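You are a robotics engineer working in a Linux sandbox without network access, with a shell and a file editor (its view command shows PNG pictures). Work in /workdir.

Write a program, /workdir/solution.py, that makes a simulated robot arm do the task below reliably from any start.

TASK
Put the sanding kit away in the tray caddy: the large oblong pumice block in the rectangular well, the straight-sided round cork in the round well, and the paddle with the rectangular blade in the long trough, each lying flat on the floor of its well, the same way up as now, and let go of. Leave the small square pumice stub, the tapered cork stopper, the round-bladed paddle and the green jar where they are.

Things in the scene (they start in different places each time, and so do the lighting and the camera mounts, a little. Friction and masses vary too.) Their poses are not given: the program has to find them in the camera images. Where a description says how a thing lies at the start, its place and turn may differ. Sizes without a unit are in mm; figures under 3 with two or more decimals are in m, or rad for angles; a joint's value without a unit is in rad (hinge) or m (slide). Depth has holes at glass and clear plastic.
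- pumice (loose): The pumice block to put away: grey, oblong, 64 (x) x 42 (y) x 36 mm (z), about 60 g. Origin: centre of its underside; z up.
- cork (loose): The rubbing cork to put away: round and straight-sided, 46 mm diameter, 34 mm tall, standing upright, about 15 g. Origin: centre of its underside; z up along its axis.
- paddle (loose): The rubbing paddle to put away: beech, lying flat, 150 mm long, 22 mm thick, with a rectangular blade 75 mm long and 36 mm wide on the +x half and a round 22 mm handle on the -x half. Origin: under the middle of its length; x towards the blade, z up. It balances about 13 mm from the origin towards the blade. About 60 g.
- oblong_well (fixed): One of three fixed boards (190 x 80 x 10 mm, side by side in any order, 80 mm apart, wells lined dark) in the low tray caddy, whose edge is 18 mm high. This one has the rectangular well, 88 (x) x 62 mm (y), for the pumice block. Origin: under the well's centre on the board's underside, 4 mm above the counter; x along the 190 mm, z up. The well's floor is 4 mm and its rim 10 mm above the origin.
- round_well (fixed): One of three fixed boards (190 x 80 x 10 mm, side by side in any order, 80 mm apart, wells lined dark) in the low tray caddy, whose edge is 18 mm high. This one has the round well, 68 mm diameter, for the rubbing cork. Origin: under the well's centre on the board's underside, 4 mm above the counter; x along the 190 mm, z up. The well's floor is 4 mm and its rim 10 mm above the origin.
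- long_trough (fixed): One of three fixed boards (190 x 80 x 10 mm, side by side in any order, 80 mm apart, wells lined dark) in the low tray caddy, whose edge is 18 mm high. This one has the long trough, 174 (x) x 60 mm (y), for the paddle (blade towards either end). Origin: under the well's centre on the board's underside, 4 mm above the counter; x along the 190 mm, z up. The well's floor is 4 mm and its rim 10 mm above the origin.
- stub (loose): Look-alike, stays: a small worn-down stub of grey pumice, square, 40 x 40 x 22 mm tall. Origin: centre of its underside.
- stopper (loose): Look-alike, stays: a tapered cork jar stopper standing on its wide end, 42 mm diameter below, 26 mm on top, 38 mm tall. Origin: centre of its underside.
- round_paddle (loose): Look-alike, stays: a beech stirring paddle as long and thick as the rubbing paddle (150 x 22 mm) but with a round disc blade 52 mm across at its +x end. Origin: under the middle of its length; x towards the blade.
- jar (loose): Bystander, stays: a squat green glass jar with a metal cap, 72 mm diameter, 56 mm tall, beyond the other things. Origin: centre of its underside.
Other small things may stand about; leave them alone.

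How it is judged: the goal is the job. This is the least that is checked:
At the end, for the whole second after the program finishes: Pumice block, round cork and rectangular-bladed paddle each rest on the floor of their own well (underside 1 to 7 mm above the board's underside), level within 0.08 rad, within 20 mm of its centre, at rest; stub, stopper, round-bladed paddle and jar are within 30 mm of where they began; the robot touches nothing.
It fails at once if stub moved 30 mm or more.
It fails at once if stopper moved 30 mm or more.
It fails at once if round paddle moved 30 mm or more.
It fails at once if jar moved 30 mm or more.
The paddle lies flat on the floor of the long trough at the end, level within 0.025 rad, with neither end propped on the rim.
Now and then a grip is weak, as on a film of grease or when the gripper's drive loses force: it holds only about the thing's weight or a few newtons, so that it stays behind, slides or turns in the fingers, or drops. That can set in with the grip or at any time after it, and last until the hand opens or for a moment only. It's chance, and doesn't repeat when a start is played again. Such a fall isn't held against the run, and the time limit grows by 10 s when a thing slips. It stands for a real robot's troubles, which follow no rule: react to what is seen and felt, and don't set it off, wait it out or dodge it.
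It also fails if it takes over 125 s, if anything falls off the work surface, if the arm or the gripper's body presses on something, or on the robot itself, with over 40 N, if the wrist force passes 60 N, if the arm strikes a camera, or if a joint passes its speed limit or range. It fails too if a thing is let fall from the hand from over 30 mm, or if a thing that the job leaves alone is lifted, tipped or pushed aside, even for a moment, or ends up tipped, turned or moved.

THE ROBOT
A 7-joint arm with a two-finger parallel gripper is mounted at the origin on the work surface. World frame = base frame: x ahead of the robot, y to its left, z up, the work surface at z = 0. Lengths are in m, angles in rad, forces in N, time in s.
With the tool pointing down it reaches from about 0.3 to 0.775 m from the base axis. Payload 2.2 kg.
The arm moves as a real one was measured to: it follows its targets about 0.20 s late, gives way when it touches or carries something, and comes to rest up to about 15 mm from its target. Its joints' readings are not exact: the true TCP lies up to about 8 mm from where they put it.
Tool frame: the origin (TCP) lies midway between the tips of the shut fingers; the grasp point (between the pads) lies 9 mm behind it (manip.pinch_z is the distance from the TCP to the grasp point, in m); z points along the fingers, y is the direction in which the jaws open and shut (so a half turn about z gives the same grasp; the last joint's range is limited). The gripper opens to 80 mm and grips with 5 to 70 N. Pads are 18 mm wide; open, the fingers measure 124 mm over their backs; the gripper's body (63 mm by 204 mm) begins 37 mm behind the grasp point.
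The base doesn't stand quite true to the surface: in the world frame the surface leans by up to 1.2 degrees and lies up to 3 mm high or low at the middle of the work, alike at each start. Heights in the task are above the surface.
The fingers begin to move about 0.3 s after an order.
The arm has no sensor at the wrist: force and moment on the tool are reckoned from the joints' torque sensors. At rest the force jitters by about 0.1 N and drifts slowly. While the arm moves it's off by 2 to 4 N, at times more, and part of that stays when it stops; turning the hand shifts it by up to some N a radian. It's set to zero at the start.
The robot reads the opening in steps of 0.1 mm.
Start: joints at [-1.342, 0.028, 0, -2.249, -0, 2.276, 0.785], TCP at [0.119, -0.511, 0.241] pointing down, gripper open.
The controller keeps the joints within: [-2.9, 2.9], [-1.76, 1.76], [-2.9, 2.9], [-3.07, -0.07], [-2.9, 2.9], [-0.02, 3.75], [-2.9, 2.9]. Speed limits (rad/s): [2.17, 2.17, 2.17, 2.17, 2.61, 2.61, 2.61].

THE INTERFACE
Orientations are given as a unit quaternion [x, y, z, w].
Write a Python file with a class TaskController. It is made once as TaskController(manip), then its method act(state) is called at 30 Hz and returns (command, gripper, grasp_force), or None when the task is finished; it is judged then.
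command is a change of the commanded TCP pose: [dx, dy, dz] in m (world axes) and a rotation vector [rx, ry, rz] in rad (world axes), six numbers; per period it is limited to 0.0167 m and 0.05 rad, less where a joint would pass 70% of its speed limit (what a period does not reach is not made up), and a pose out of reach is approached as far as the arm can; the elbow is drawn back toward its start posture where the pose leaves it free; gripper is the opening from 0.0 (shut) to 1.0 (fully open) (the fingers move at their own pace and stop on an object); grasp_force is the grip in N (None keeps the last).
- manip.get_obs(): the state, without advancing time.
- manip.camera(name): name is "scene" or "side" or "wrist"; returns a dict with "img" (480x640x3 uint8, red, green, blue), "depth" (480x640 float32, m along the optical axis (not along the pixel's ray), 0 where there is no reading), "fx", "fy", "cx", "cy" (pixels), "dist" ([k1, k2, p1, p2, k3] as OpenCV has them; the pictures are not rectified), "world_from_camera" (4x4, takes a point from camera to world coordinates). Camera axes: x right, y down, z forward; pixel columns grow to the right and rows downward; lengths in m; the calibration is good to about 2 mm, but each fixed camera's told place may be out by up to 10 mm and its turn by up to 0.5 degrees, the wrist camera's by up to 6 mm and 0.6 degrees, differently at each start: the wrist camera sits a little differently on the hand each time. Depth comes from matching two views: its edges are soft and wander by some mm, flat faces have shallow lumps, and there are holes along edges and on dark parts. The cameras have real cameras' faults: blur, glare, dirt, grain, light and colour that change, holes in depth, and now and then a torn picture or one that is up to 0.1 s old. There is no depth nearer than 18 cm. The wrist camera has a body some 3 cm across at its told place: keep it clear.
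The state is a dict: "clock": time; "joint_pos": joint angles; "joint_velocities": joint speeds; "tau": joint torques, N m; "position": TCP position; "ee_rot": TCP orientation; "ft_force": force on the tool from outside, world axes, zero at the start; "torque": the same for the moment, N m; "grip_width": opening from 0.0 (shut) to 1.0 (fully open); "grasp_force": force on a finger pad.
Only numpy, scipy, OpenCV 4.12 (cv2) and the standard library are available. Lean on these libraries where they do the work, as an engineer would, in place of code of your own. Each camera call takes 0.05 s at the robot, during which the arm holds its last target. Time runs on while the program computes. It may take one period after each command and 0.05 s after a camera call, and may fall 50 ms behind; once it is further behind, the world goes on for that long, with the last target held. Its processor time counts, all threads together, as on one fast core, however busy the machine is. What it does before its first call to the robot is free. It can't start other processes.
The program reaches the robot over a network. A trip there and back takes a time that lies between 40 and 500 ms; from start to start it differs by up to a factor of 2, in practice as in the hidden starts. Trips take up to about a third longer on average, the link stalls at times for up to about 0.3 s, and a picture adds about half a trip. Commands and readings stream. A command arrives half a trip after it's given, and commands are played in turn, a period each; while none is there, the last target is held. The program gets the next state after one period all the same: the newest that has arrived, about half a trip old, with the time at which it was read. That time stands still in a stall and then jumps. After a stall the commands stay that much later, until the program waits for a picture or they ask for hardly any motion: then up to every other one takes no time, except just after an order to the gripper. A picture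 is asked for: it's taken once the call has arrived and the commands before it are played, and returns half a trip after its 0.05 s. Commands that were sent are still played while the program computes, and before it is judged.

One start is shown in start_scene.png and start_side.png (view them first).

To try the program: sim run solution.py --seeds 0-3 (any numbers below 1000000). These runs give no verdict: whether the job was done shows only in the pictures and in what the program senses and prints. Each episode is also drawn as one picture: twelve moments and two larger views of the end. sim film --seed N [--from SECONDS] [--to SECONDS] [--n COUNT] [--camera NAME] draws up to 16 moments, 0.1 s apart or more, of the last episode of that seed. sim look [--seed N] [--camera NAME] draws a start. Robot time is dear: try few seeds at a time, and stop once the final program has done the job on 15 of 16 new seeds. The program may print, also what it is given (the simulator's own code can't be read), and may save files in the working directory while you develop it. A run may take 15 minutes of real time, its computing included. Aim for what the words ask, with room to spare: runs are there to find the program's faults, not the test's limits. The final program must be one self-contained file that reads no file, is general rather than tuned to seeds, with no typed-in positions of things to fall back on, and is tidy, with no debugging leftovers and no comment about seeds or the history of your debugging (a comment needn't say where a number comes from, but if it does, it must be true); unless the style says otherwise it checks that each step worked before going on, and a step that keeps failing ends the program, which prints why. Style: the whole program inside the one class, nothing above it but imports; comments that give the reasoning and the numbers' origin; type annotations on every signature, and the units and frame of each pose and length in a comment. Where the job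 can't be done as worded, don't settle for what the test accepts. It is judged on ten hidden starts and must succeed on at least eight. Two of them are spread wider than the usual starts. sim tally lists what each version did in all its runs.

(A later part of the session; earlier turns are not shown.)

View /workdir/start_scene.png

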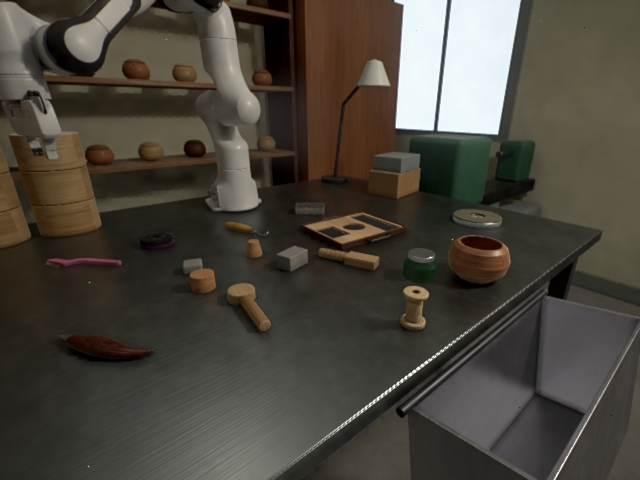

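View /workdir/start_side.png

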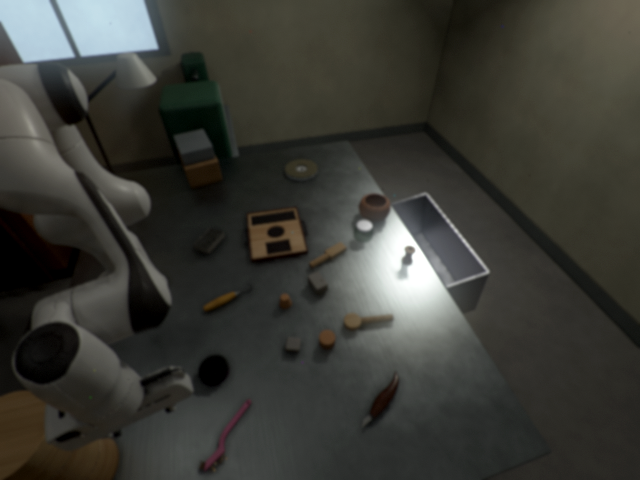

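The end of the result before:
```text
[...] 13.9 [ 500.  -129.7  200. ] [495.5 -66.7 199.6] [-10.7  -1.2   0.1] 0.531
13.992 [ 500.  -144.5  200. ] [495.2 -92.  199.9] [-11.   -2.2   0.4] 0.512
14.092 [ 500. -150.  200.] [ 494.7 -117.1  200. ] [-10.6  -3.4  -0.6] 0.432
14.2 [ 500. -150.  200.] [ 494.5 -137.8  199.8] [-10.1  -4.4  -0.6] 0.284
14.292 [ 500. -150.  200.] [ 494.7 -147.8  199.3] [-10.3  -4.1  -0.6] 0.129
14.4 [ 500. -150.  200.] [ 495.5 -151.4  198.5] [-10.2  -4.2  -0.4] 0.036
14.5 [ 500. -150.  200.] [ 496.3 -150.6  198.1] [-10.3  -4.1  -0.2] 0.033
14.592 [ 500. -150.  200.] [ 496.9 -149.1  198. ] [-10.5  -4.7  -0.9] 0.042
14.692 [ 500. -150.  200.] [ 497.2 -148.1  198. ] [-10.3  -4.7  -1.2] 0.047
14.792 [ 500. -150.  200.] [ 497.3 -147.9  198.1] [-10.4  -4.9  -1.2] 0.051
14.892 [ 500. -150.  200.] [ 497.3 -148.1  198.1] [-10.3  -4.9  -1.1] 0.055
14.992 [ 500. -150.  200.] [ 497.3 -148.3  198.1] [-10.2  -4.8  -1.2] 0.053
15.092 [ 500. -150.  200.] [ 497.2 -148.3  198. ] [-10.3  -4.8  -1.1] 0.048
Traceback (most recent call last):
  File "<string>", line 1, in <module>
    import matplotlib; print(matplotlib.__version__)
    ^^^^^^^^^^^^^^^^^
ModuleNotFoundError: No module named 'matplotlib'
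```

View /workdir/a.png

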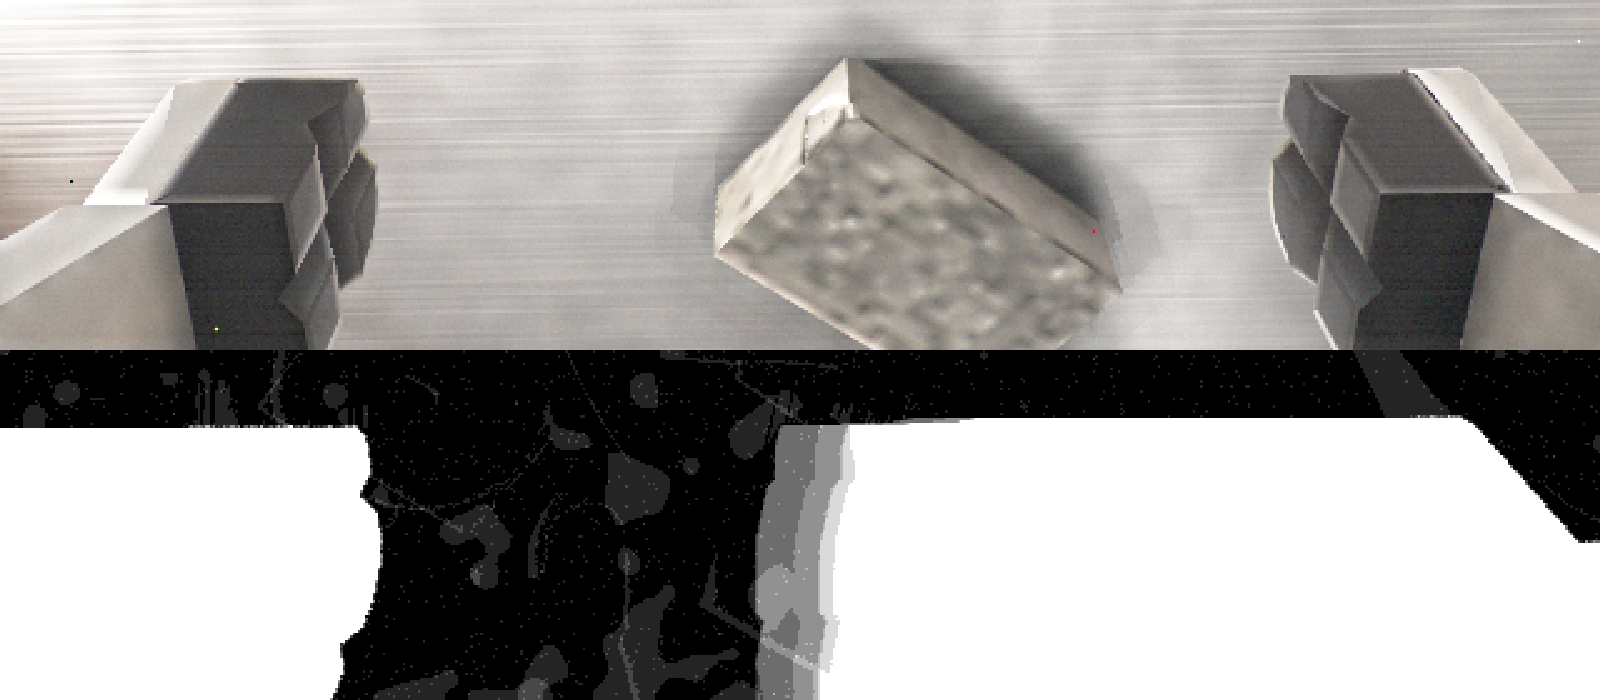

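```bash
cd /workdir; cat > per.py <<'E'
import numpy as np, cv2
from scipy import ndimage as ndi
CELL=0.002; ORG=np.array([0.15,-0.6]); SHAPE=(380,600)
def cloud(c):
    h,w=c['depth'].shape
    u,v=np.meshgrid((np.arange(w)-c['cx'])/c['fx'],(np.arange(h)-c['cy'])/c['fy'])
    d=c['depth']; ok=d>0
    P=np.stack([u*d,v*d,d],-1)[ok]
    T=c['world_from_camera']; return P@T[:3,:3].T+T[:3,3]
def plane(P):
    rng=np.random.default_rng(0)
    P=P[abs(P[:,2])<0.04]; P=P[::max(1,len(P)//3000)]
    A=np.c_[P[:,:2],np.ones(len(P))]; i=rng.integers(len(P),size=(200,3))
    K=(np.linalg.pinv(A[i])@P[i,2][...,None])[...,0]
    r=P[:,2]-K@A.T; s=(abs(r)<0.002).sum(1)-3*(r<-0.004).sum(1); k=K[s.argmax()]
    for _ in range(3):
        m=abs(P[:,2]-A@k)<0.003; k=np.linalg.lstsq(A[m],P[m,2],rcond=None)[0]
    return k
def hmap(P,k):
    h=P[:,2]-P[:,:2]@k[:2]-k[2]
    ij=np.round((P[:,:2]-ORG)/CELL).astype(int); m=((ij>=0)&(ij<SHAPE)).all(1)&(h>-0.02)&(h<0.2)
    H=np.full(SHAPE,-1.0); np.maximum.at(H,(ij[m,0],ij[m,1]),h[m]); H[H<-0.5]=np.nan
    return H
def show(H):
    im=cv2.applyColorMap(np.clip((np.nan_to_num(H)+0.008)/0.06*255,0,255).astype(np.uint8),cv2.COLORMAP_TURBO); im[np.isnan(H)]=0
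    return im[::-1,::-1].copy()
def cork(H):
    L,n=ndi.label(np.nan_to_num(H)>0.029)
    out=[]
    for i in range(1,n+1):
        ij=np.argwhere(L==i)
        if len(ij)<100: continue
        (a,b),(w,l),_=cv2.minAreaRect(ij.astype(np.float32)); t=np.median(H[L==i])
        if abs(w*2-45)<6 and abs(l*2-45)<6 and abs(t-0.035)<0.004: out.append((ORG+np.array([a,b])*CELL,t))
    return out
E
cat > probe2.py <<'E'
import numpy as np, pickle, time, os
from scipy.spatial.transform import Rotation as R
exec(open('/workdir/per.py').read())
class TaskController:
    def __init__(s, manip):
        s.m=manip; s.g=s.run(); s.log=[]; s.pics=[]; s.o=1.0; s.tag=''
    def act(s, st):
        s.st=st; s.log.append(dict(st, cmd=getattr(s,'p',None),tag=s.tag))
        return next(s.g,None)
    def move(s,p,rot,v=0.35):
        p=np.array(p,float); d=p-s.p; rv=(rot*s.r.inv()).as_rotvec()
        n=int(max(np.linalg.norm(d)/v,np.linalg.norm(rv)/1.3)*1.5*30)+4
        u=np.linspace(0,1,n+1); u=3*u*u-2*u**3
        for k in np.diff(u):
            s.p=s.p+d*k
            yield np.r_[d*k,rv*k],s.o,20
        s.r=rot
    def wait(s,t):
        for _ in range(int(t*30)): yield np.zeros(6),s.o,20
    def snap(s,n):
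        c=s.m.camera(n); s.pics.append((n,c,s.m.get_obs())); return c
    def run(s):
        s.p=np.array(s.st['position']); s.r=R.from_quat(s.st['ee_rot'])
        for n in ['scene','side','wrist']: s.snap(n)
        down=R.from_euler('x',np.pi); found=[]; Hs=[]
        for y in (-0.25,0,0.25):
            yield from s.move([0.5,y,0.40],R.from_euler('y',-0.3)*down); yield from s.wait(0.6)
            P=cloud(s.snap('wrist')); H=hmap(P,plane(P)); found+=cork(H); Hs.append(H)
        print(found)
        if found:
            xy=found[0][0]; az=np.arctan2(xy[1],xy[0])
            for a in (np.pi/2,0,-np.pi/2):
                yield from s.move([*xy,0.15],R.from_euler('z',az+a)*down); yield from s.wait(0.8)
                P=cloud(s.snap('wrist')); k=plane(P); print(a,k,cork(hmap(P,k)),s.st['position'])
            # touch the top of the cork with shut fingers
            s.o=0.0; s.tag='close'
            yield from s.move([*xy,0.055],s.r); yield from s.wait(1.0)
            f0=s.st['ft_force'][2]; s.tag='touch'
            while s.st['ft_force'][2]-f0<7 and s.p[2]>0.01:
                s.p=s.p+[0,0,-0.0003]; yield np.array([0,0,-0.0003,0,0,0]),s.o,20
            yield from s.wait(0.7)
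        pickle.dump((s.pics,s.log),open(f'/workdir/data/q_{time.time():.3f}.pkl','wb'))
E
sim run probe2.py --seeds 1-3; ls data
```

```text
seed 1: ran (23.5 s, 0.05 s of it while the program computed)
  peaks (forces smoothed over 0.04 s; joint_speed as a share of its limit): {'wrist_N': 8.54, 'joint_speed': 0.63}
  printed:
    [(array([0.47 , 0.001]), np.float64(0.03469879595008872)), (array([0.47892303, 0.00661536]), np.float64(0.03479691498341445)), (array([0.48652945, 0.01411774]), np.float64(0.03472022486059274))]
    1.5707963267948966 [ 0.02326701 -0.00654564 -0.01038685] [(array([0.473, 0.005]), np.float64(0.035050699979373545))] [0.46770539 0.00366496 0.14956646]
    0 [ 0.02378853  0.00118253 -0.01071439] [(array([0.47750003, 0.01250006]), np.float64(0.0350589199869106))] [0.467888   0.00208987 0.14960993]
    -1.5707963267948966 [ 0.03108805  0.00104546 -0.01448405] [(array([0.485, 0.009]), np.float64(0.0350444437819377))] [0.46788343 0.00184998 0.14959402]
seed 2: ran (25.12 s, 0.05 s of it while the program computed)
  peaks (forces smoothed over 0.04 s; joint_speed as a share of its limit): {'wrist_N': 10.45, 'joint_speed': 0.46}
  printed:
    [(array([ 0.49910001, -0.37469998]), np.float64(0.03478416888956044))]
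    1.5707963267948966 [ 0.02103682 -0.01802323 -0.0181729 ] [(array([ 0.496, -0.373]), np.float64(0.0350236473681406))] [ 0.49839212 -0.37100895  0.14799335]
    0 [ 0.01539452 -0.01796127 -0.01530217] [(array([ 0.4960769 , -0.36761539]), np.float64(0.03509963133690894))] [ 0.49731673 -0.37167127  0.14743204]
    -1.5707963267948966 [ 0.01558874 -0.01259963 -0.01341203] [(array([ 0.501, -0.367]), np.float64(0.034987097429407366))] [ 0.49711232 -0.37156825  0.14757345]
seed 3: ran (24.73 s, 0.05 s of it while the program computed)
  peaks (forces smoothed over 0.04 s; joint_speed as a share of its limit): {'wrist_N': 5.83, 'joint_speed': 0.44}
  printed:
    [(array([ 0.537, -0.493]), np.float64(0.03493532193751353))]
    1.5707963267948966 [ 0.00953231 -0.01590527 -0.01157235] [(array([ 0.53020007, -0.49059999]), np.float64(0.03528822876371328))] [ 0.53640097 -0.48904173  0.14848044]
    0 [ 0.01725375 -0.01065231 -0.01320665] [(array([ 0.533, -0.491]), np.float64(0.03523697040254258))] [ 0.53574592 -0.48925768  0.14746993]
    -1.5707963267948966 [ 0.02295172 -0.01870731 -0.0202973 ] [(array([ 0.53250003, -0.49349998]), np.float64(0.035355099773225485))] [ 0.53561784 -0.48921188  0.14671643]
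seed 1 drawn, picture: /workdir/pics/film_4_1.png
seed 2 drawn, picture: /workdir/pics/film_4_2.png
seed 3 drawn, picture: /workdir/pics/film_4_3.png
3 run
p_1799218404.320.pkl
q_1799218612.479.pkl
q_1799218612.657.pkl
q_1799218613.734.pkl
```

```bash
cd /workdir; cat > an.py <<'E'
import pickle,glob
from per import *
from scipy.spatial.transform import Rotation as R
np.set_printoptions(precision=4,suppress=True,linewidth=150)
rows=[];ims=[]
for f in sorted(glob.glob('data/q*.pkl')):
    pics,log=pickle.load(open(f,'rb')); print(f)
    Hs=[]
    for n,c,s in pics[:6]:
        P=cloud(c); 
        if n!='wrist': P=P[(P[:,0]>0.2)&(P[:,0]<0.8)&(abs(P[:,1])<0.6)]
        k=plane(P); print(n,k,c['dist'],c['fx'],c['cx'],c['cy']); Hs.append(hmap(P,k))
    rows.append(np.hstack([show(Hs[i]) for i in (3,4,5)])); rows.append(np.hstack([show(Hs[i]) for i in (0,1,2)]))
    ims.append(np.hstack([pics[i][1]['img'][...,::-1] for i in (5,4,3)]))
    n,c,s=pics[-1]; T=np.eye(4);T[:3,:3]=R.from_quat(s['ee_rot']).as_matrix();T[:3,3]=s['position']
    print((np.linalg.inv(T)@c['world_from_camera'])[:3].ravel())
    for n,c,s in pics[2:]:
        hole=cv2.medianBlur((c['depth']==0).astype(np.uint8),3)>0
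        L,_=ndi.label(hole); l=L==L[470,20]; r=L==L[470,560]
        vl=np.median(l[:,20:80].argmax(0)); vr=np.median(r[:,490:550].argmax(0))
        ul=np.median((~hole[int(vl)+4:int(vl)+16,20:]).argmax(1))+20; ur=np.mean((~hole[int(vr)+4:int(vr)+12,490:]).argmax(1))+490
        print(ul,vl,ur,vr,s['grip_width'])
    print([ (round(s['clock'],2),round(s['grip_width'],2),round(s['grasp_force'],1)) for s in log if s['tag']=='close'][::4])
    for s in [s for s in log if s['tag']=='touch'][::4]: print(round(s['clock'],2),s['cmd'][2].round(4),s['position'],s['ft_force'].round(1))
cv2.imwrite('a.png',np.vstack(rows[::2]));cv2.imwrite('c.png',np.vstack(rows[1::2]));cv2.imwrite('b.png',np.vstack(ims))
E
python an.py
```

View /workdir/a.png

View /workdir/b.png

View /workdir/c.png

```text
data/q_1799218612.479.pkl
scene [ 0.0097 -0.0004 -0.0137] [0. 0. 0. 0. 0.] 347.22 337.1933333333333 243.21333333333334
side [ 0.0071 -0.0093 -0.0128] [-0.0299  0.      0.      0.      0.    ] 334.0 323.2142857142857 246.92857142857142
wrist [ 0.0096 -0.0135 -0.0112] [0. 0. 0. 0. 0.] 489.59 316.41 217.19
wrist [ 0.0155 -0.0142 -0.0101] [0. 0. 0. 0. 0.] 489.59 316.41 217.19
wrist [ 0.0221 -0.0068 -0.0092] [0. 0. 0. 0. 0.] 489.59 316.41 217.19
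wrist [ 0.0255  0.0051 -0.0111] [0. 0. 0. 0. 0.] 489.59 316.41 217.19
[-0.0001 -0.9466 -0.3223  0.0698  1.      0.0004 -0.0014 -0.0018  0.0015 -0.3223  0.9466 -0.0909]
136.5 357.0 490.0 325.0 1.000136645962733
136.0 357.0 590.75 355.0 1.000136645962733
137.0 357.0 590.5 355.0 1.000136645962733
136.5 357.0 590.625 355.0 1.000136645962733
136.0 357.0 590.875 355.0 1.000136645962733
136.0 357.0 590.875 355.0 1.000136645962733
136.0 357.0 590.75 355.0 1.000136645962733
[(17.73, 1.0, 0.0), (17.86, 1.0, 0.0), (17.99, 1.0, 0.0), (18.12, 0.97, 0.0), (18.26, 0.81, 0.0), (18.39, 0.65, 0.0), (18.52, 0.49, 0.0), (18.65, 0.33, 0.0), (18.79, 0.15, 0.0), (18.93, 0.02, 0.0), (19.06, 0.01, 0.0), (19.19, 0.01, 0.0)]
19.26 0.0547 [ 0.5346 -0.4887  0.0514] [ 0.8 -2.1 -2.8]
19.39 0.0535 [ 0.5346 -0.4887  0.0513] [ 0.8 -2.2 -2.7]
19.52 0.0523 [ 0.5346 -0.4887  0.0512] [ 0.9 -2.3 -2.7]
19.66 0.0511 [ 0.5346 -0.4886  0.0511] [ 0.9 -2.4 -2.7]
19.79 0.0499 [ 0.5345 -0.4885  0.0509] [ 1.  -2.4 -2.5]
19.93 0.0487 [ 0.5345 -0.4885  0.0508] [ 1.1 -2.2 -2.3]
20.06 0.0475 [ 0.5344 -0.4884  0.0505] [ 0.9 -2.  -2.2]
20.19 0.0463 [ 0.5342 -0.4881  0.0497] [ 0.9 -2.5 -1.8]
20.32 0.0451 [ 0.5338 -0.4878  0.0485] [ 0.3 -2.6 -1.9]
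20.46 0.0439 [ 0.5336 -0.4876  0.0472] [ 0.3 -2.2 -2.3]
20.59 0.0427 [ 0.5334 -0.4875  0.046 ] [ 0.6 -2.3 -2.1]
20.73 0.0415 [ 0.5333 -0.4874  0.0448] [ 0.2 -2.3 -1.5]
20.86 0.0403 [ 0.5332 -0.4873  0.0436] [ 0.2 -2.5 -1.9]
20.99 0.0391 [ 0.5331 -0.4872  0.0424] [ 0.5 -2.2 -2. ]
21.12 0.0379 [ 0.533  -0.4871  0.0413] [ 0.3 -2.1 -1.8]
21.26 0.0367 [ 0.5329 -0.487   0.04  ] [ 0.2 -2.4 -1.3]
21.39 0.0355 [ 0.5327 -0.4869  0.0389] [ 0.6 -2.8 -1.2]
21.52 0.0343 [ 0.5326 -0.4867  0.0377] [ 0.8 -2.8 -1.2]
21.66 0.0331 [ 0.5325 -0.4866  0.0365] [ 0.4 -2.9 -1.2]
21.79 0.0319 [ 0.5324 -0.4865  0.0353] [ 0.8 -2.6 -0.5]
21.93 0.0307 [ 0.5326 -0.4867  0.0352] [ 0.5 -2.3  0.3]
22.06 0.0295 [ 0.5326 -0.4867  0.0351] [ 0.4 -2.1  0.9]
22.19 0.0283 [ 0.5327 -0.4867  0.0351] [ 0.2 -2.   1.7]
22.32 0.0271 [ 0.5328 -0.4868  0.0351] [ 0.2 -1.6  2.4]
22.46 0.0259 [ 0.5329 -0.4869  0.035 ] [-0.2 -1.4  3.1]
22.59 0.0247 [ 0.533 -0.487  0.035] [-0.3 -1.4  3.8]
22.73 0.0241 [ 0.5331 -0.487   0.035 ] [-0.5 -1.3  4.5]
22.86 0.0241 [ 0.5331 -0.4871  0.035 ] [-0.5 -1.   4.8]
22.99 0.0241 [ 0.5331 -0.4871  0.035 ] [-0.6 -1.   4.9]
23.12 0.0241 [ 0.5331 -0.4871  0.035 ] [-0.6 -1.   4.9]
23.26 0.0241 [ 0.5332 -0.4871  0.035 ] [-0.5 -1.   4.9]
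data/q_1799218612.657.pkl
scene [ 0.0084  0.0065 -0.0099] [0. 0. 0. 0. 0.] 347.22 337.1933333333333 243.21333333333334
side [ 0.002  -0.0054 -0.0081] [-0.0299  0.      0.      0.      0.    ] 334.0 323.2142857142857 246.92857142857142
wrist [ 0.0075 -0.014  -0.0111] [0. 0. 0. 0. 0.] 489.59 316.41 217.19
wrist [ 0.0154 -0.0171 -0.0105] [0. 0. 0. 0. 0.] 489.59 316.41 217.19
wrist [ 0.0227 -0.0093 -0.0091] [0. 0. 0. 0. 0.] 489.59 316.41 217.19
wrist [ 0.0257  0.0021 -0.0103] [0. 0. 0. 0. 0.] 489.59 316.41 217.19
[-0.0002 -0.9466 -0.3224  0.0701  1.      0.0002 -0.0012 -0.0019  0.0012 -0.3224  0.9466 -0.0908]
120.0 365.0 490.0 326.5 1.000136645962733
119.5 365.0 563.875 362.0 1.000136645962733
120.0 365.0 563.75 362.0 1.000136645962733
119.0 365.0 564.125 362.0 1.000136645962733
119.5 365.0 566.375 362.0 1.000136645962733
120.0 365.0 563.5 362.0 1.000136645962733
120.0 365.0 563.75 362.0 1.000136645962733
[(16.13, 1.0, 0.0), (16.26, 1.0, 0.0), (16.4, 1.0, 0.0), (16.52, 0.96, 0.0), (16.67, 0.8, 0.0), (16.79, 0.64, 0.0), (16.93, 0.46, 0.0), (17.06, 0.31, 0.0), (17.19, 0.14, 0.0), (17.32, 0.01, 0.0), (17.46, 0.01, 0.0), (17.6, 0.01, 0.0)]
17.66 0.0547 [0.4655 0.0006 0.0531] [-1.8  1.1  0.1]
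17.79 0.0535 [0.4655 0.0006 0.0531] [-1.7  1.2  0.1]
17.93 0.0523 [0.4655 0.0007 0.0531] [-1.8  1.3  0.2]
18.07 0.0511 [0.4655 0.0007 0.0531] [-1.8  1.3  0.2]
18.19 0.0499 [0.4655 0.0007 0.0531] [-1.7  1.1  0.4]
18.33 0.0487 [0.4653 0.0008 0.0527] [-1.7  0.9  0.5]
18.47 0.0475 [0.4651 0.0008 0.0518] [-1.8  0.8  0.9]
18.6 0.0463 [0.4649 0.0008 0.0505] [-1.6  0.9  0.7]
18.73 0.0451 [0.4647 0.0008 0.0493] [-1.1  0.4  0.9]
18.86 0.0439 [0.4645 0.0008 0.0481] [-0.8  0.3  1. ]
18.99 0.0427 [0.4643 0.0008 0.0469] [-0.6 -0.3  1.2]
19.13 0.0415 [0.4641 0.0008 0.0457] [-0.7 -0.6  1.1]
19.27 0.0403 [0.4639 0.0008 0.0445] [-0.5 -0.6  1.2]
19.39 0.0391 [0.4637 0.0008 0.0434] [ 0.1 -0.6  0.8]
19.52 0.0379 [0.4637 0.0008 0.0423] [-0.1 -1.1  0.8]
19.66 0.0367 [0.4637 0.0008 0.0411] [-0.5 -0.8  1.1]
19.8 0.0355 [0.4637 0.0008 0.0399] [-0.6 -1.2  0.8]
19.93 0.0343 [0.4637 0.0008 0.0388] [-0.7 -1.4  0.6]
20.07 0.0331 [0.4637 0.0008 0.0375] [-1.  -1.5  0.5]
20.19 0.0319 [0.4637 0.0008 0.0364] [-0.8 -1.2  0.6]
20.33 0.0307 [0.4638 0.0008 0.0351] [-0.9 -1.2 -0.1]
20.47 0.0295 [0.4638 0.0008 0.034 ] [-1.7 -1.3  3. ]
20.59 0.0283 [0.4642 0.0008 0.0341] [-1.1 -1.5  1.8]
20.73 0.0271 [0.4643 0.0008 0.034 ] [-1.6 -1.7  3. ]
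20.87 0.0259 [0.4645 0.0008 0.034 ] [-1.9 -1.8  3.8]
20.99 0.0247 [0.4647 0.0008 0.0339] [-2.  -1.7  4.6]
21.13 0.0235 [0.465  0.0008 0.0339] [-2.4 -1.9  5.4]
21.27 0.0223 [0.4652 0.0008 0.0338] [-2.4 -1.8  6.2]
21.39 0.0211 [0.4654 0.0007 0.0338] [-2.8 -1.8  7.1]
21.52 0.0208 [0.4656 0.0007 0.0337] [-3.  -1.7  8.1]
21.66 0.0208 [0.4658 0.0007 0.0337] [-3.1 -1.8  8.4]
21.79 0.0208 [0.4659 0.0007 0.0337] [-3.  -1.7  8.4]
21.93 0.0208 [0.4659 0.0007 0.0337] [-3.1 -1.7  8.5]
22.06 0.0208 [0.4659 0.0007 0.0337] [-3.1 -1.7  8.4]
data/q_1799218613.734.pkl
scene [ 0.0063  0.0101 -0.0064] [0. 0. 0. 0. 0.] 347.22 337.1933333333333 243.21333333333334
side [ 0.0113  0.0017 -0.0083] [-0.0299  0.      0.      0.      0.    ] 334.0 323.2142857142857 246.92857142857142
wrist [ 0.0011 -0.0185 -0.0138] [0. 0. 0. 0. 0.] 489.59 316.41 217.19
wrist [ 0.0181 -0.0221 -0.0149] [0. 0. 0. 0. 0.] 489.59 316.41 217.19
wrist [ 0.0254 -0.0148 -0.0122] [0. 0. 0. 0. 0.] 489.59 316.41 217.19
wrist [ 0.0286 -0.0032 -0.0121] [0. 0. 0. 0. 0.] 489.59 316.41 217.19
[-0.0003 -0.9466 -0.3225  0.0701  1.      0.0002 -0.0015 -0.0019  0.0014 -0.3225  0.9466 -0.0909]
145.0 366.0 490.0 330.5 1.000136645962733
144.5 366.0 581.25 369.0 1.000136645962733
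145.0 366.0 581.25 369.0 1.000136645962733
144.0 366.0 581.375 369.0 1.000136645962733
20.0 340.0 581.25 369.0 1.000136645962733
144.5 366.0 581.25 369.0 1.000136645962733
144.0 366.0 490.0 340.5 1.000136645962733
[(17.27, 1.0, 0.0), (17.41, 1.0, 0.0), (17.54, 1.0, 0.0), (17.68, 0.96, 0.0), (17.81, 0.8, 0.0), (17.94, 0.64, 0.0), (18.07, 0.47, 0.0), (18.21, 0.31, 0.0), (18.34, 0.14, 0.0), (18.48, 0.01, 0.0), (18.61, 0.01, 0.0), (18.74, 0.01, 0.0)]
18.81 0.0547 [ 0.4963 -0.3712  0.0514] [-1.3 -0.3  1.3]
18.94 0.0535 [ 0.4963 -0.3712  0.0513] [-1.3 -0.2  1.3]
18.97 0.0523 [ 0.4963 -0.3711  0.0513] [-1.3 -0.1  1.3]
19.21 0.0511 [ 0.4962 -0.3711  0.051 ] [-1.4 -0.1  1.2]
19.34 0.0499 [ 0.4961 -0.3711  0.051 ] [-1.3 -0.2  1.2]
19.48 0.0487 [ 0.4962 -0.3709  0.0509] [-1.1 -0.1  1.1]
19.61 0.0475 [ 0.4962 -0.3708  0.0508] [-1.4 -0.2  1.2]
19.74 0.0463 [ 0.4961 -0.3708  0.0506] [-1.3 -0.3  1.2]
19.88 0.0451 [ 0.496  -0.3707  0.0502] [-1.3 -0.2  1.2]
20.01 0.0439 [ 0.4958 -0.3706  0.0493] [-1.  -0.3  0.8]
20.14 0.0427 [ 0.4956 -0.3705  0.048 ] [-1.3 -0.5  0.8]
20.27 0.0415 [ 0.4955 -0.3704  0.0467] [-1.4 -0.4  0.5]
20.41 0.0403 [ 0.4953 -0.3703  0.0455] [-1.4 -0.8  0.2]
20.54 0.0391 [ 0.4952 -0.3702  0.0443] [-1.1 -1.1  0.2]
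20.68 0.0379 [ 0.4951 -0.3701  0.0431] [-1.1 -0.8  0.3]
20.81 0.0367 [ 0.495 -0.37   0.042] [-1.2 -1.1  0.2]
20.94 0.0355 [ 0.4948 -0.37    0.0408] [-1.4 -1.   0.2]
21.07 0.0343 [ 0.4947 -0.3699  0.0396] [-1.  -0.3  0. ]
21.21 0.0331 [ 0.4946 -0.3698  0.0384] [-1.4 -0.7  0.2]
21.34 0.0319 [ 0.4944 -0.3697  0.0372] [-1.3 -0.4  0. ]
21.48 0.0307 [ 0.4943 -0.3696  0.036 ] [-1.1 -0.5  0.1]
21.61 0.0295 [ 0.4941 -0.3695  0.0349] [-1.1 -0.8  0. ]
21.74 0.0283 [ 0.4943 -0.3696  0.0344] [-1.4 -0.5  1.6]
21.88 0.0271 [ 0.4943 -0.3696  0.0343] [-1.5 -0.5  2.1]
22.01 0.0259 [ 0.4943 -0.3697  0.0343] [-1.6 -0.6  2.7]
22.14 0.0247 [ 0.4944 -0.3697  0.0343] [-1.8 -0.3  3.4]
22.27 0.0235 [ 0.4944 -0.3698  0.0342] [-2.  -0.1  4.3]
22.41 0.0223 [ 0.4945 -0.3698  0.0342] [-2.1 -0.2  4.8]
22.54 0.0211 [ 0.4945 -0.3699  0.0342] [-2.5 -0.1  5.5]
22.67 0.0199 [ 0.4946 -0.3699  0.0342] [-2.7  0.1  6. ]
22.8 0.0187 [ 0.4946 -0.37    0.0341] [-3.   0.1  6.9]
22.94 0.0175 [ 0.4946 -0.37    0.0341] [-3.2  0.4  7.7]
23.07 0.0166 [ 0.4946 -0.37    0.0341] [-3.4  0.6  8.5]
23.21 0.0166 [ 0.4946 -0.37    0.0341] [-3.7  0.8  9.3]
23.34 0.0166 [ 0.4946 -0.37    0.034 ] [-3.5  0.7  8.5]
23.48 0.0166 [ 0.4949 -0.3702  0.0339] [-3.8  0.4 10.1]
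23.61 0.0166 [ 0.495  -0.3703  0.0339] [-3.9  0.5 10. ]
23.74 0.0166 [ 0.4951 -0.3703  0.0339] [-4.   0.6 10.3]
```

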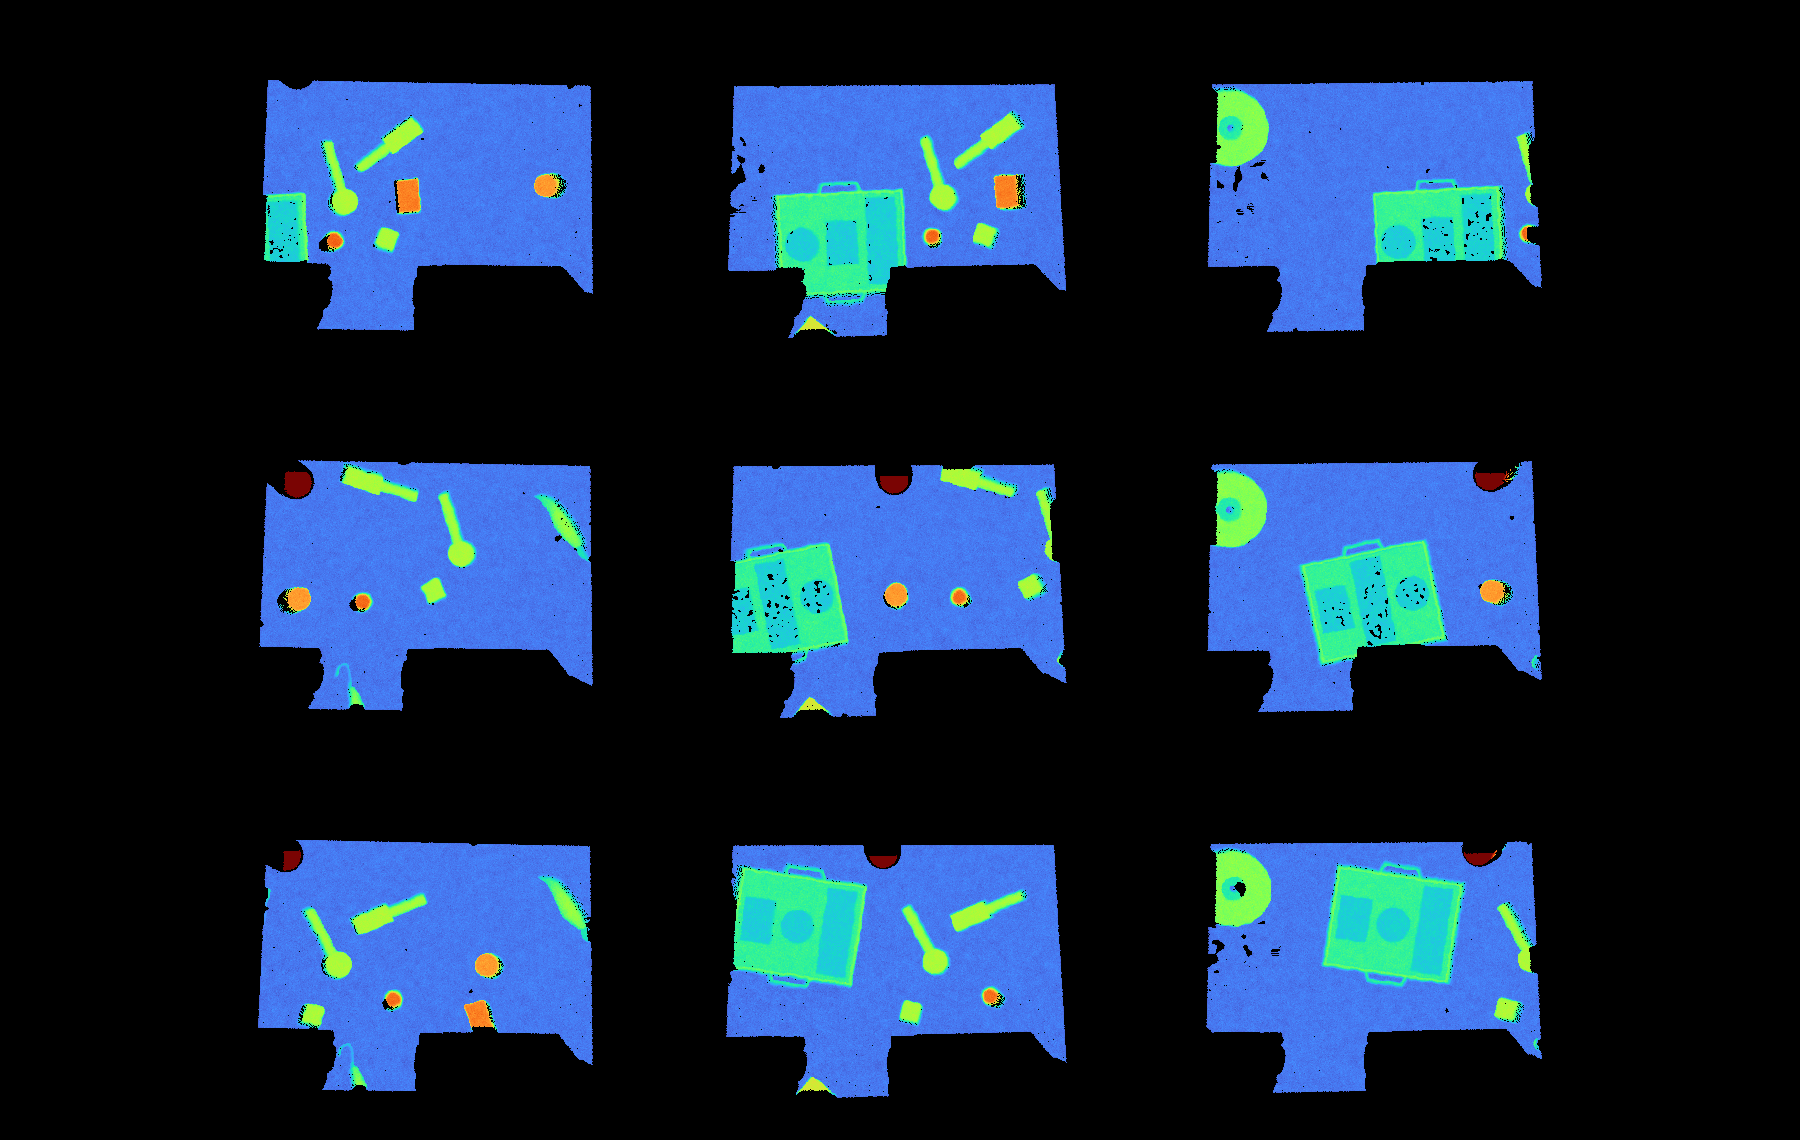

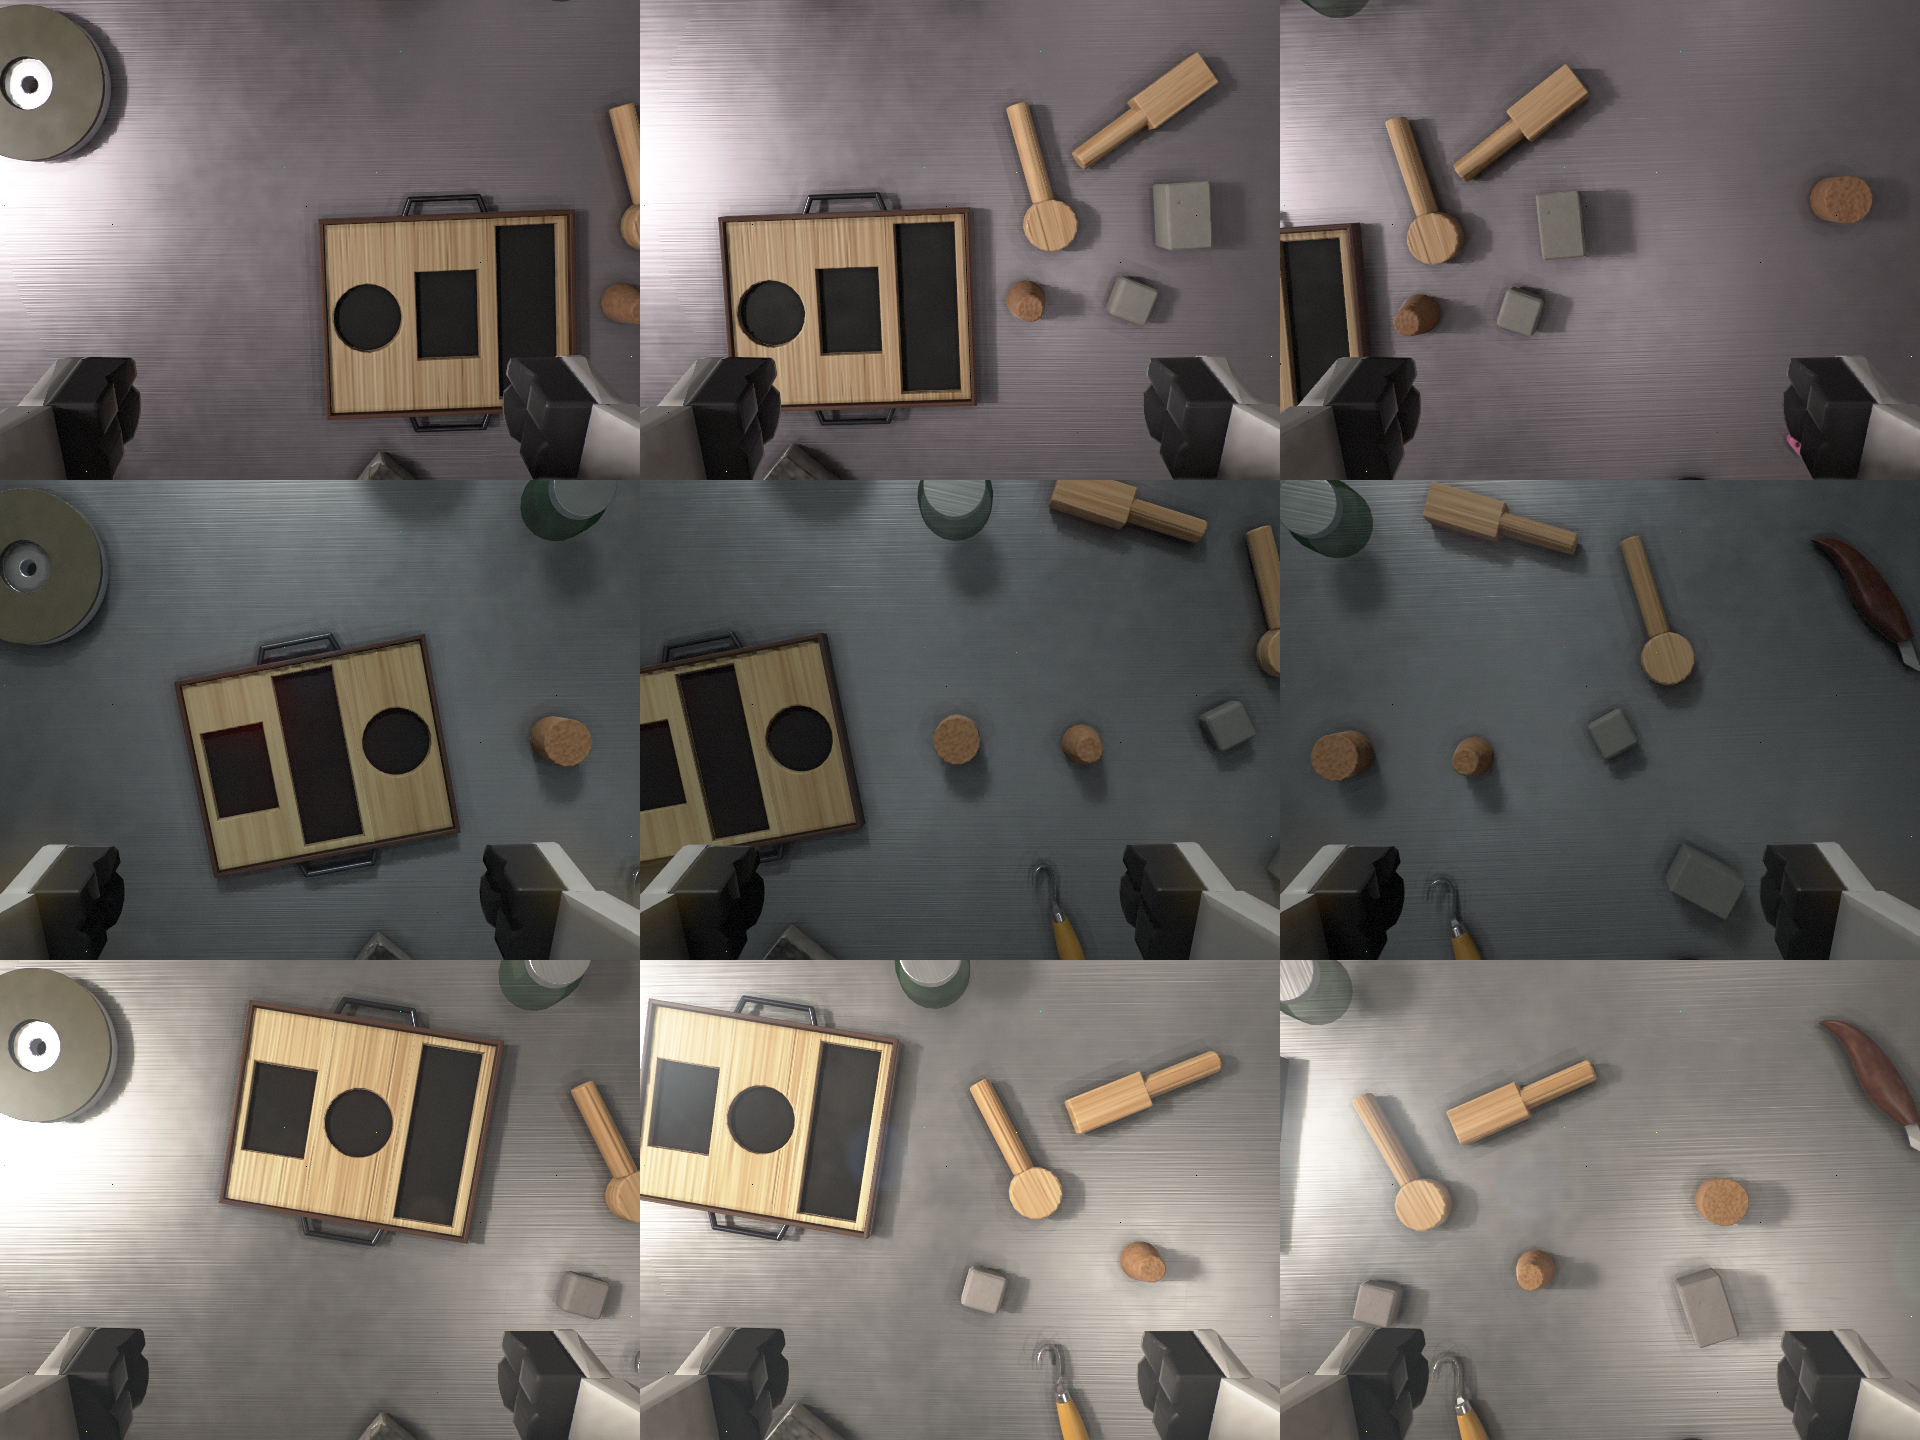

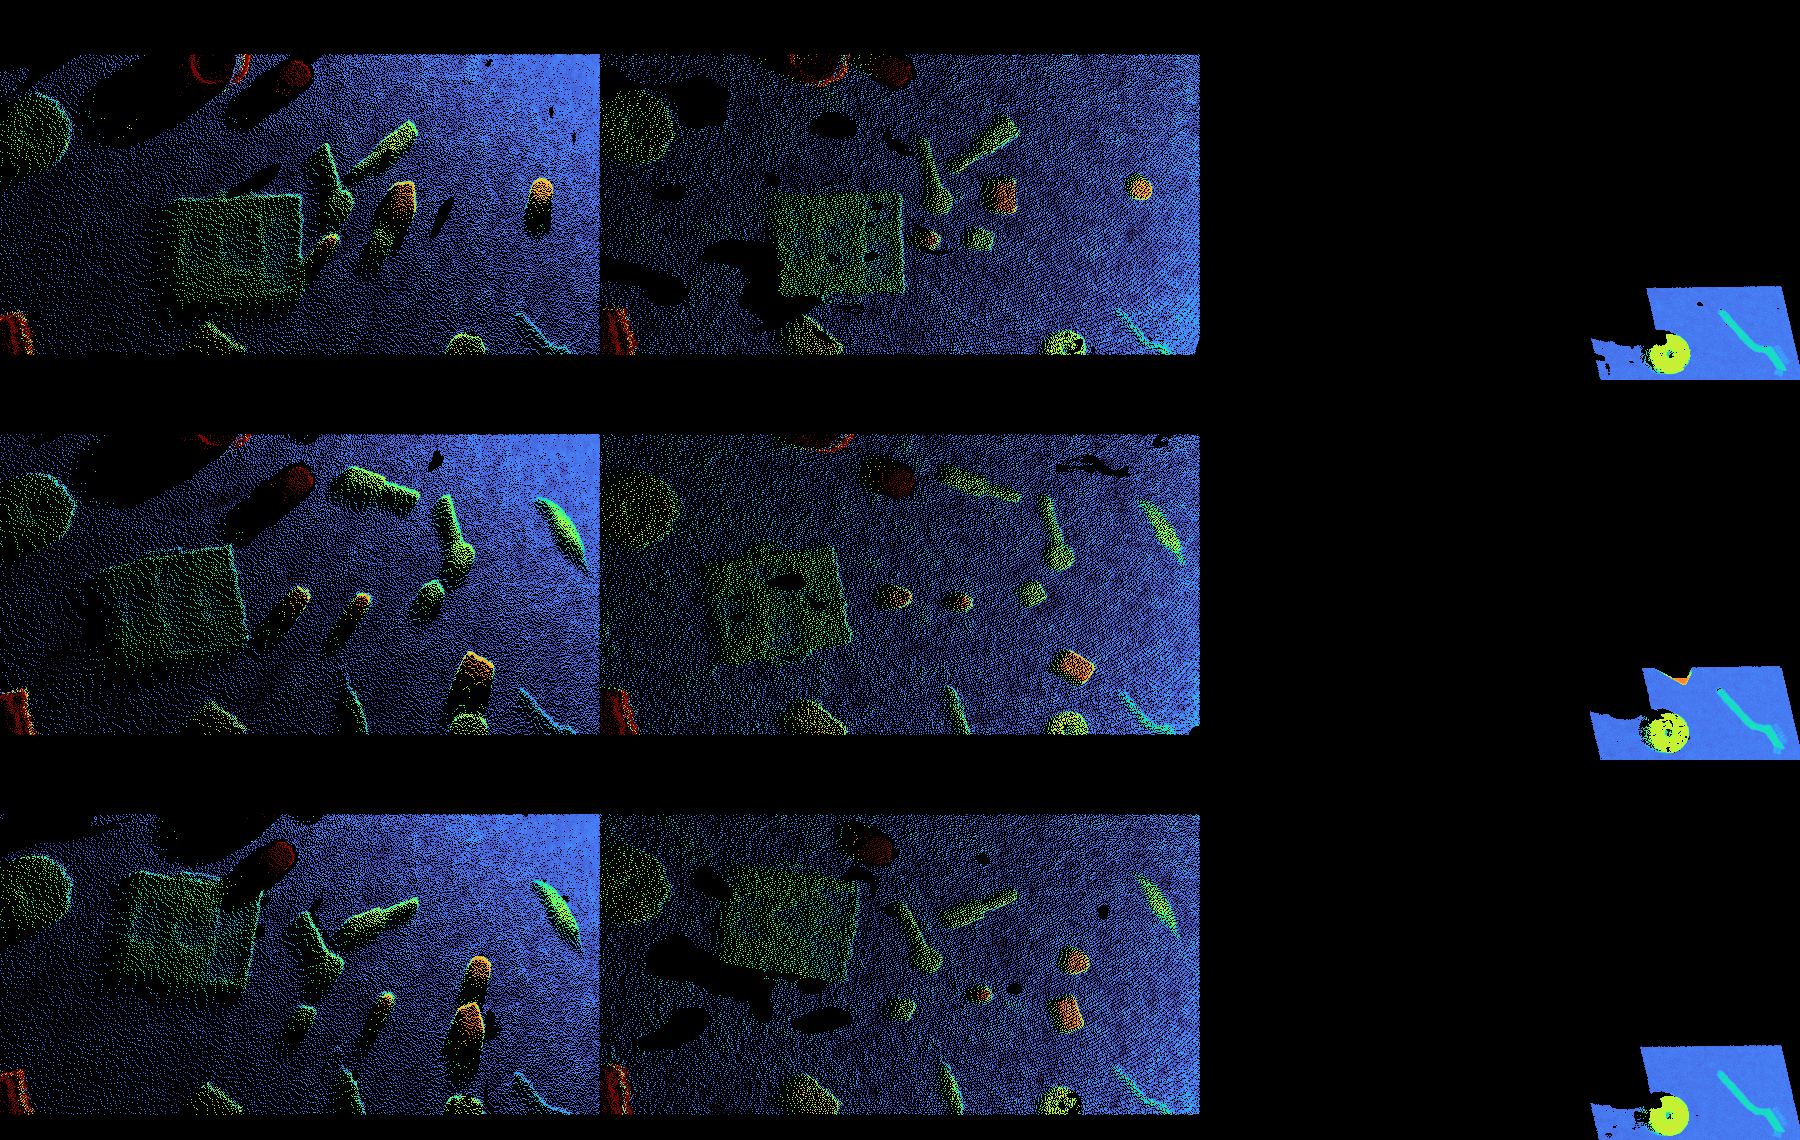

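```bash
cd /workdir; cat > cal.py <<'E'
import pickle,glob
from per import *
from scipy.spatial.transform import Rotation as R
np.set_printoptions(precision=4,suppress=True,linewidth=150)
for f in sorted(glob.glob('data/q*.pkl')):
    pics,log=pickle.load(open(f,'rb'))
    A=[];b=[];zs=[]
    tz=[s for s in log if s['tag']=='touch']; f0=tz[20]['ft_force'][2]
    zt=np.median([s['position'][2] for s in tz[-45:-20]]); 
    for n,c,s in pics[6:]:
        P=cloud(c);k=plane(P);t=s['position'];Rt=R.from_quat(s['ee_rot']).as_matrix()
        nrm=np.r_[-k[:2],1];nrm/=np.linalg.norm(nrm)
        L=R.align_vectors([[0,0,1]],[nrm])[0]
        Q=L.apply(P-t)+t; z0=t[2]-(t[2]-k[:2]@t[:2]-k[2])*nrm[2]
        m=(Q[:,2]-z0>0.030)&(np.linalg.norm(Q[:,:2]-t[:2],axis=1)<0.045)
        (x,y),wh,_=cv2.minAreaRect(Q[m,:2].astype(np.float32)*1000)
        top=np.median(Q[m,2]); zs.append(top)
        print(round(x,1),round(y,1),np.round(wh,1),top-z0,z0)
        A.append(np.c_[np.eye(2),-Rt[:2,:2]]);b.append([x/1e3,y/1e3])
    A=np.vstack(A);b=np.ravel(b);x=np.linalg.lstsq(A,b,rcond=None)[0]
    d=np.r_[x[2:],np.mean(zs)-zt]
    hole=cv2.medianBlur((np.mean([c['depth']==0 for n,c,s in pics[3:]],0)>0.9).astype(np.uint8),3)>0
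    L,_=ndi.label(hole); l=L==L[470,20]; r=L==L[470,560]
    vl=np.median(l[:,20:80].argmax(0)); vr=np.median(r[:,490:550].argmax(0))
    ul=np.mean((~hole[int(vl)+4:int(vl)+12,20:]).argmax(1))+20; ur=np.mean((~hole[int(vr)+4:int(vr)+12,490:]).argmax(1))+490
    z=c['fx']*0.097/(ur-ul); M=z*np.array([((ul+ur)/2-c['cx'])/c['fx'],((vl+vr)/2-c['cy'])/c['fy'],1])
    T=c['world_from_camera']; Mt=Rt.T@(T[:3,:3]@M+T[:3,3]-t)
    print('d',d,'res',A@x-b,'seen',Mt,'true',Mt+d,ul,ur,vl,vr)
E
python cal.py
```

```text
529.8 -488.4 [45.2 46. ] 0.034149317465204665 0.001346350061631113
531.3 -489.3 [44.7 45.8] 0.034179883255059676 0.0012805931943007665
530.0 -491.6 [45.9 44.8] 0.03421952006520654 0.0012164130492678393
d [-0.001   0.0012  0.0004] res [-0.0002  0.0001  0.0001 -0.0003  0.0001  0.0002] seen [ 0.0081  0.008  -0.0016] true [ 0.0072  0.0092 -0.0012] 135.75 590.5 357.0 355.0
470.2 5.5 [45.  45.6] 0.03391512615496563 0.0005150411062764537
474.6 12.2 [45.1 44.9] 0.03393508947403924 0.0004606502966212067
481.0 8.3 [45.  45.5] 0.03396199410715665 0.00013604853690771246
d [0.0013 0.0054 0.0004] res [ 0.0001  0.0001 -0.0003 -0.      0.0001 -0.0001] seen [0.0055 0.0033 0.0001] true [0.0068 0.0087 0.0005] 118.875 563.375 365.0 362.0
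493.8 -370.7 [45.8 44.7] 0.03390550045336892 -0.0009419338997078142
494.7 -365.8 [44.8 45.2] 0.03397807675120651 -0.0009268885176221264
500.0 -365.9 [46.3 44.2] 0.03390524882667531 -0.000948176166089082
d [ 0.0036  0.001  -0.0012] res [ 0.0002 -0.0001 -0.0001  0.0003 -0.0001 -0.0002] seen [0.0035 0.0082 0.0012] true [0.0072 0.0091 0.    ] 143.75 581.0 366.0 369.0
```

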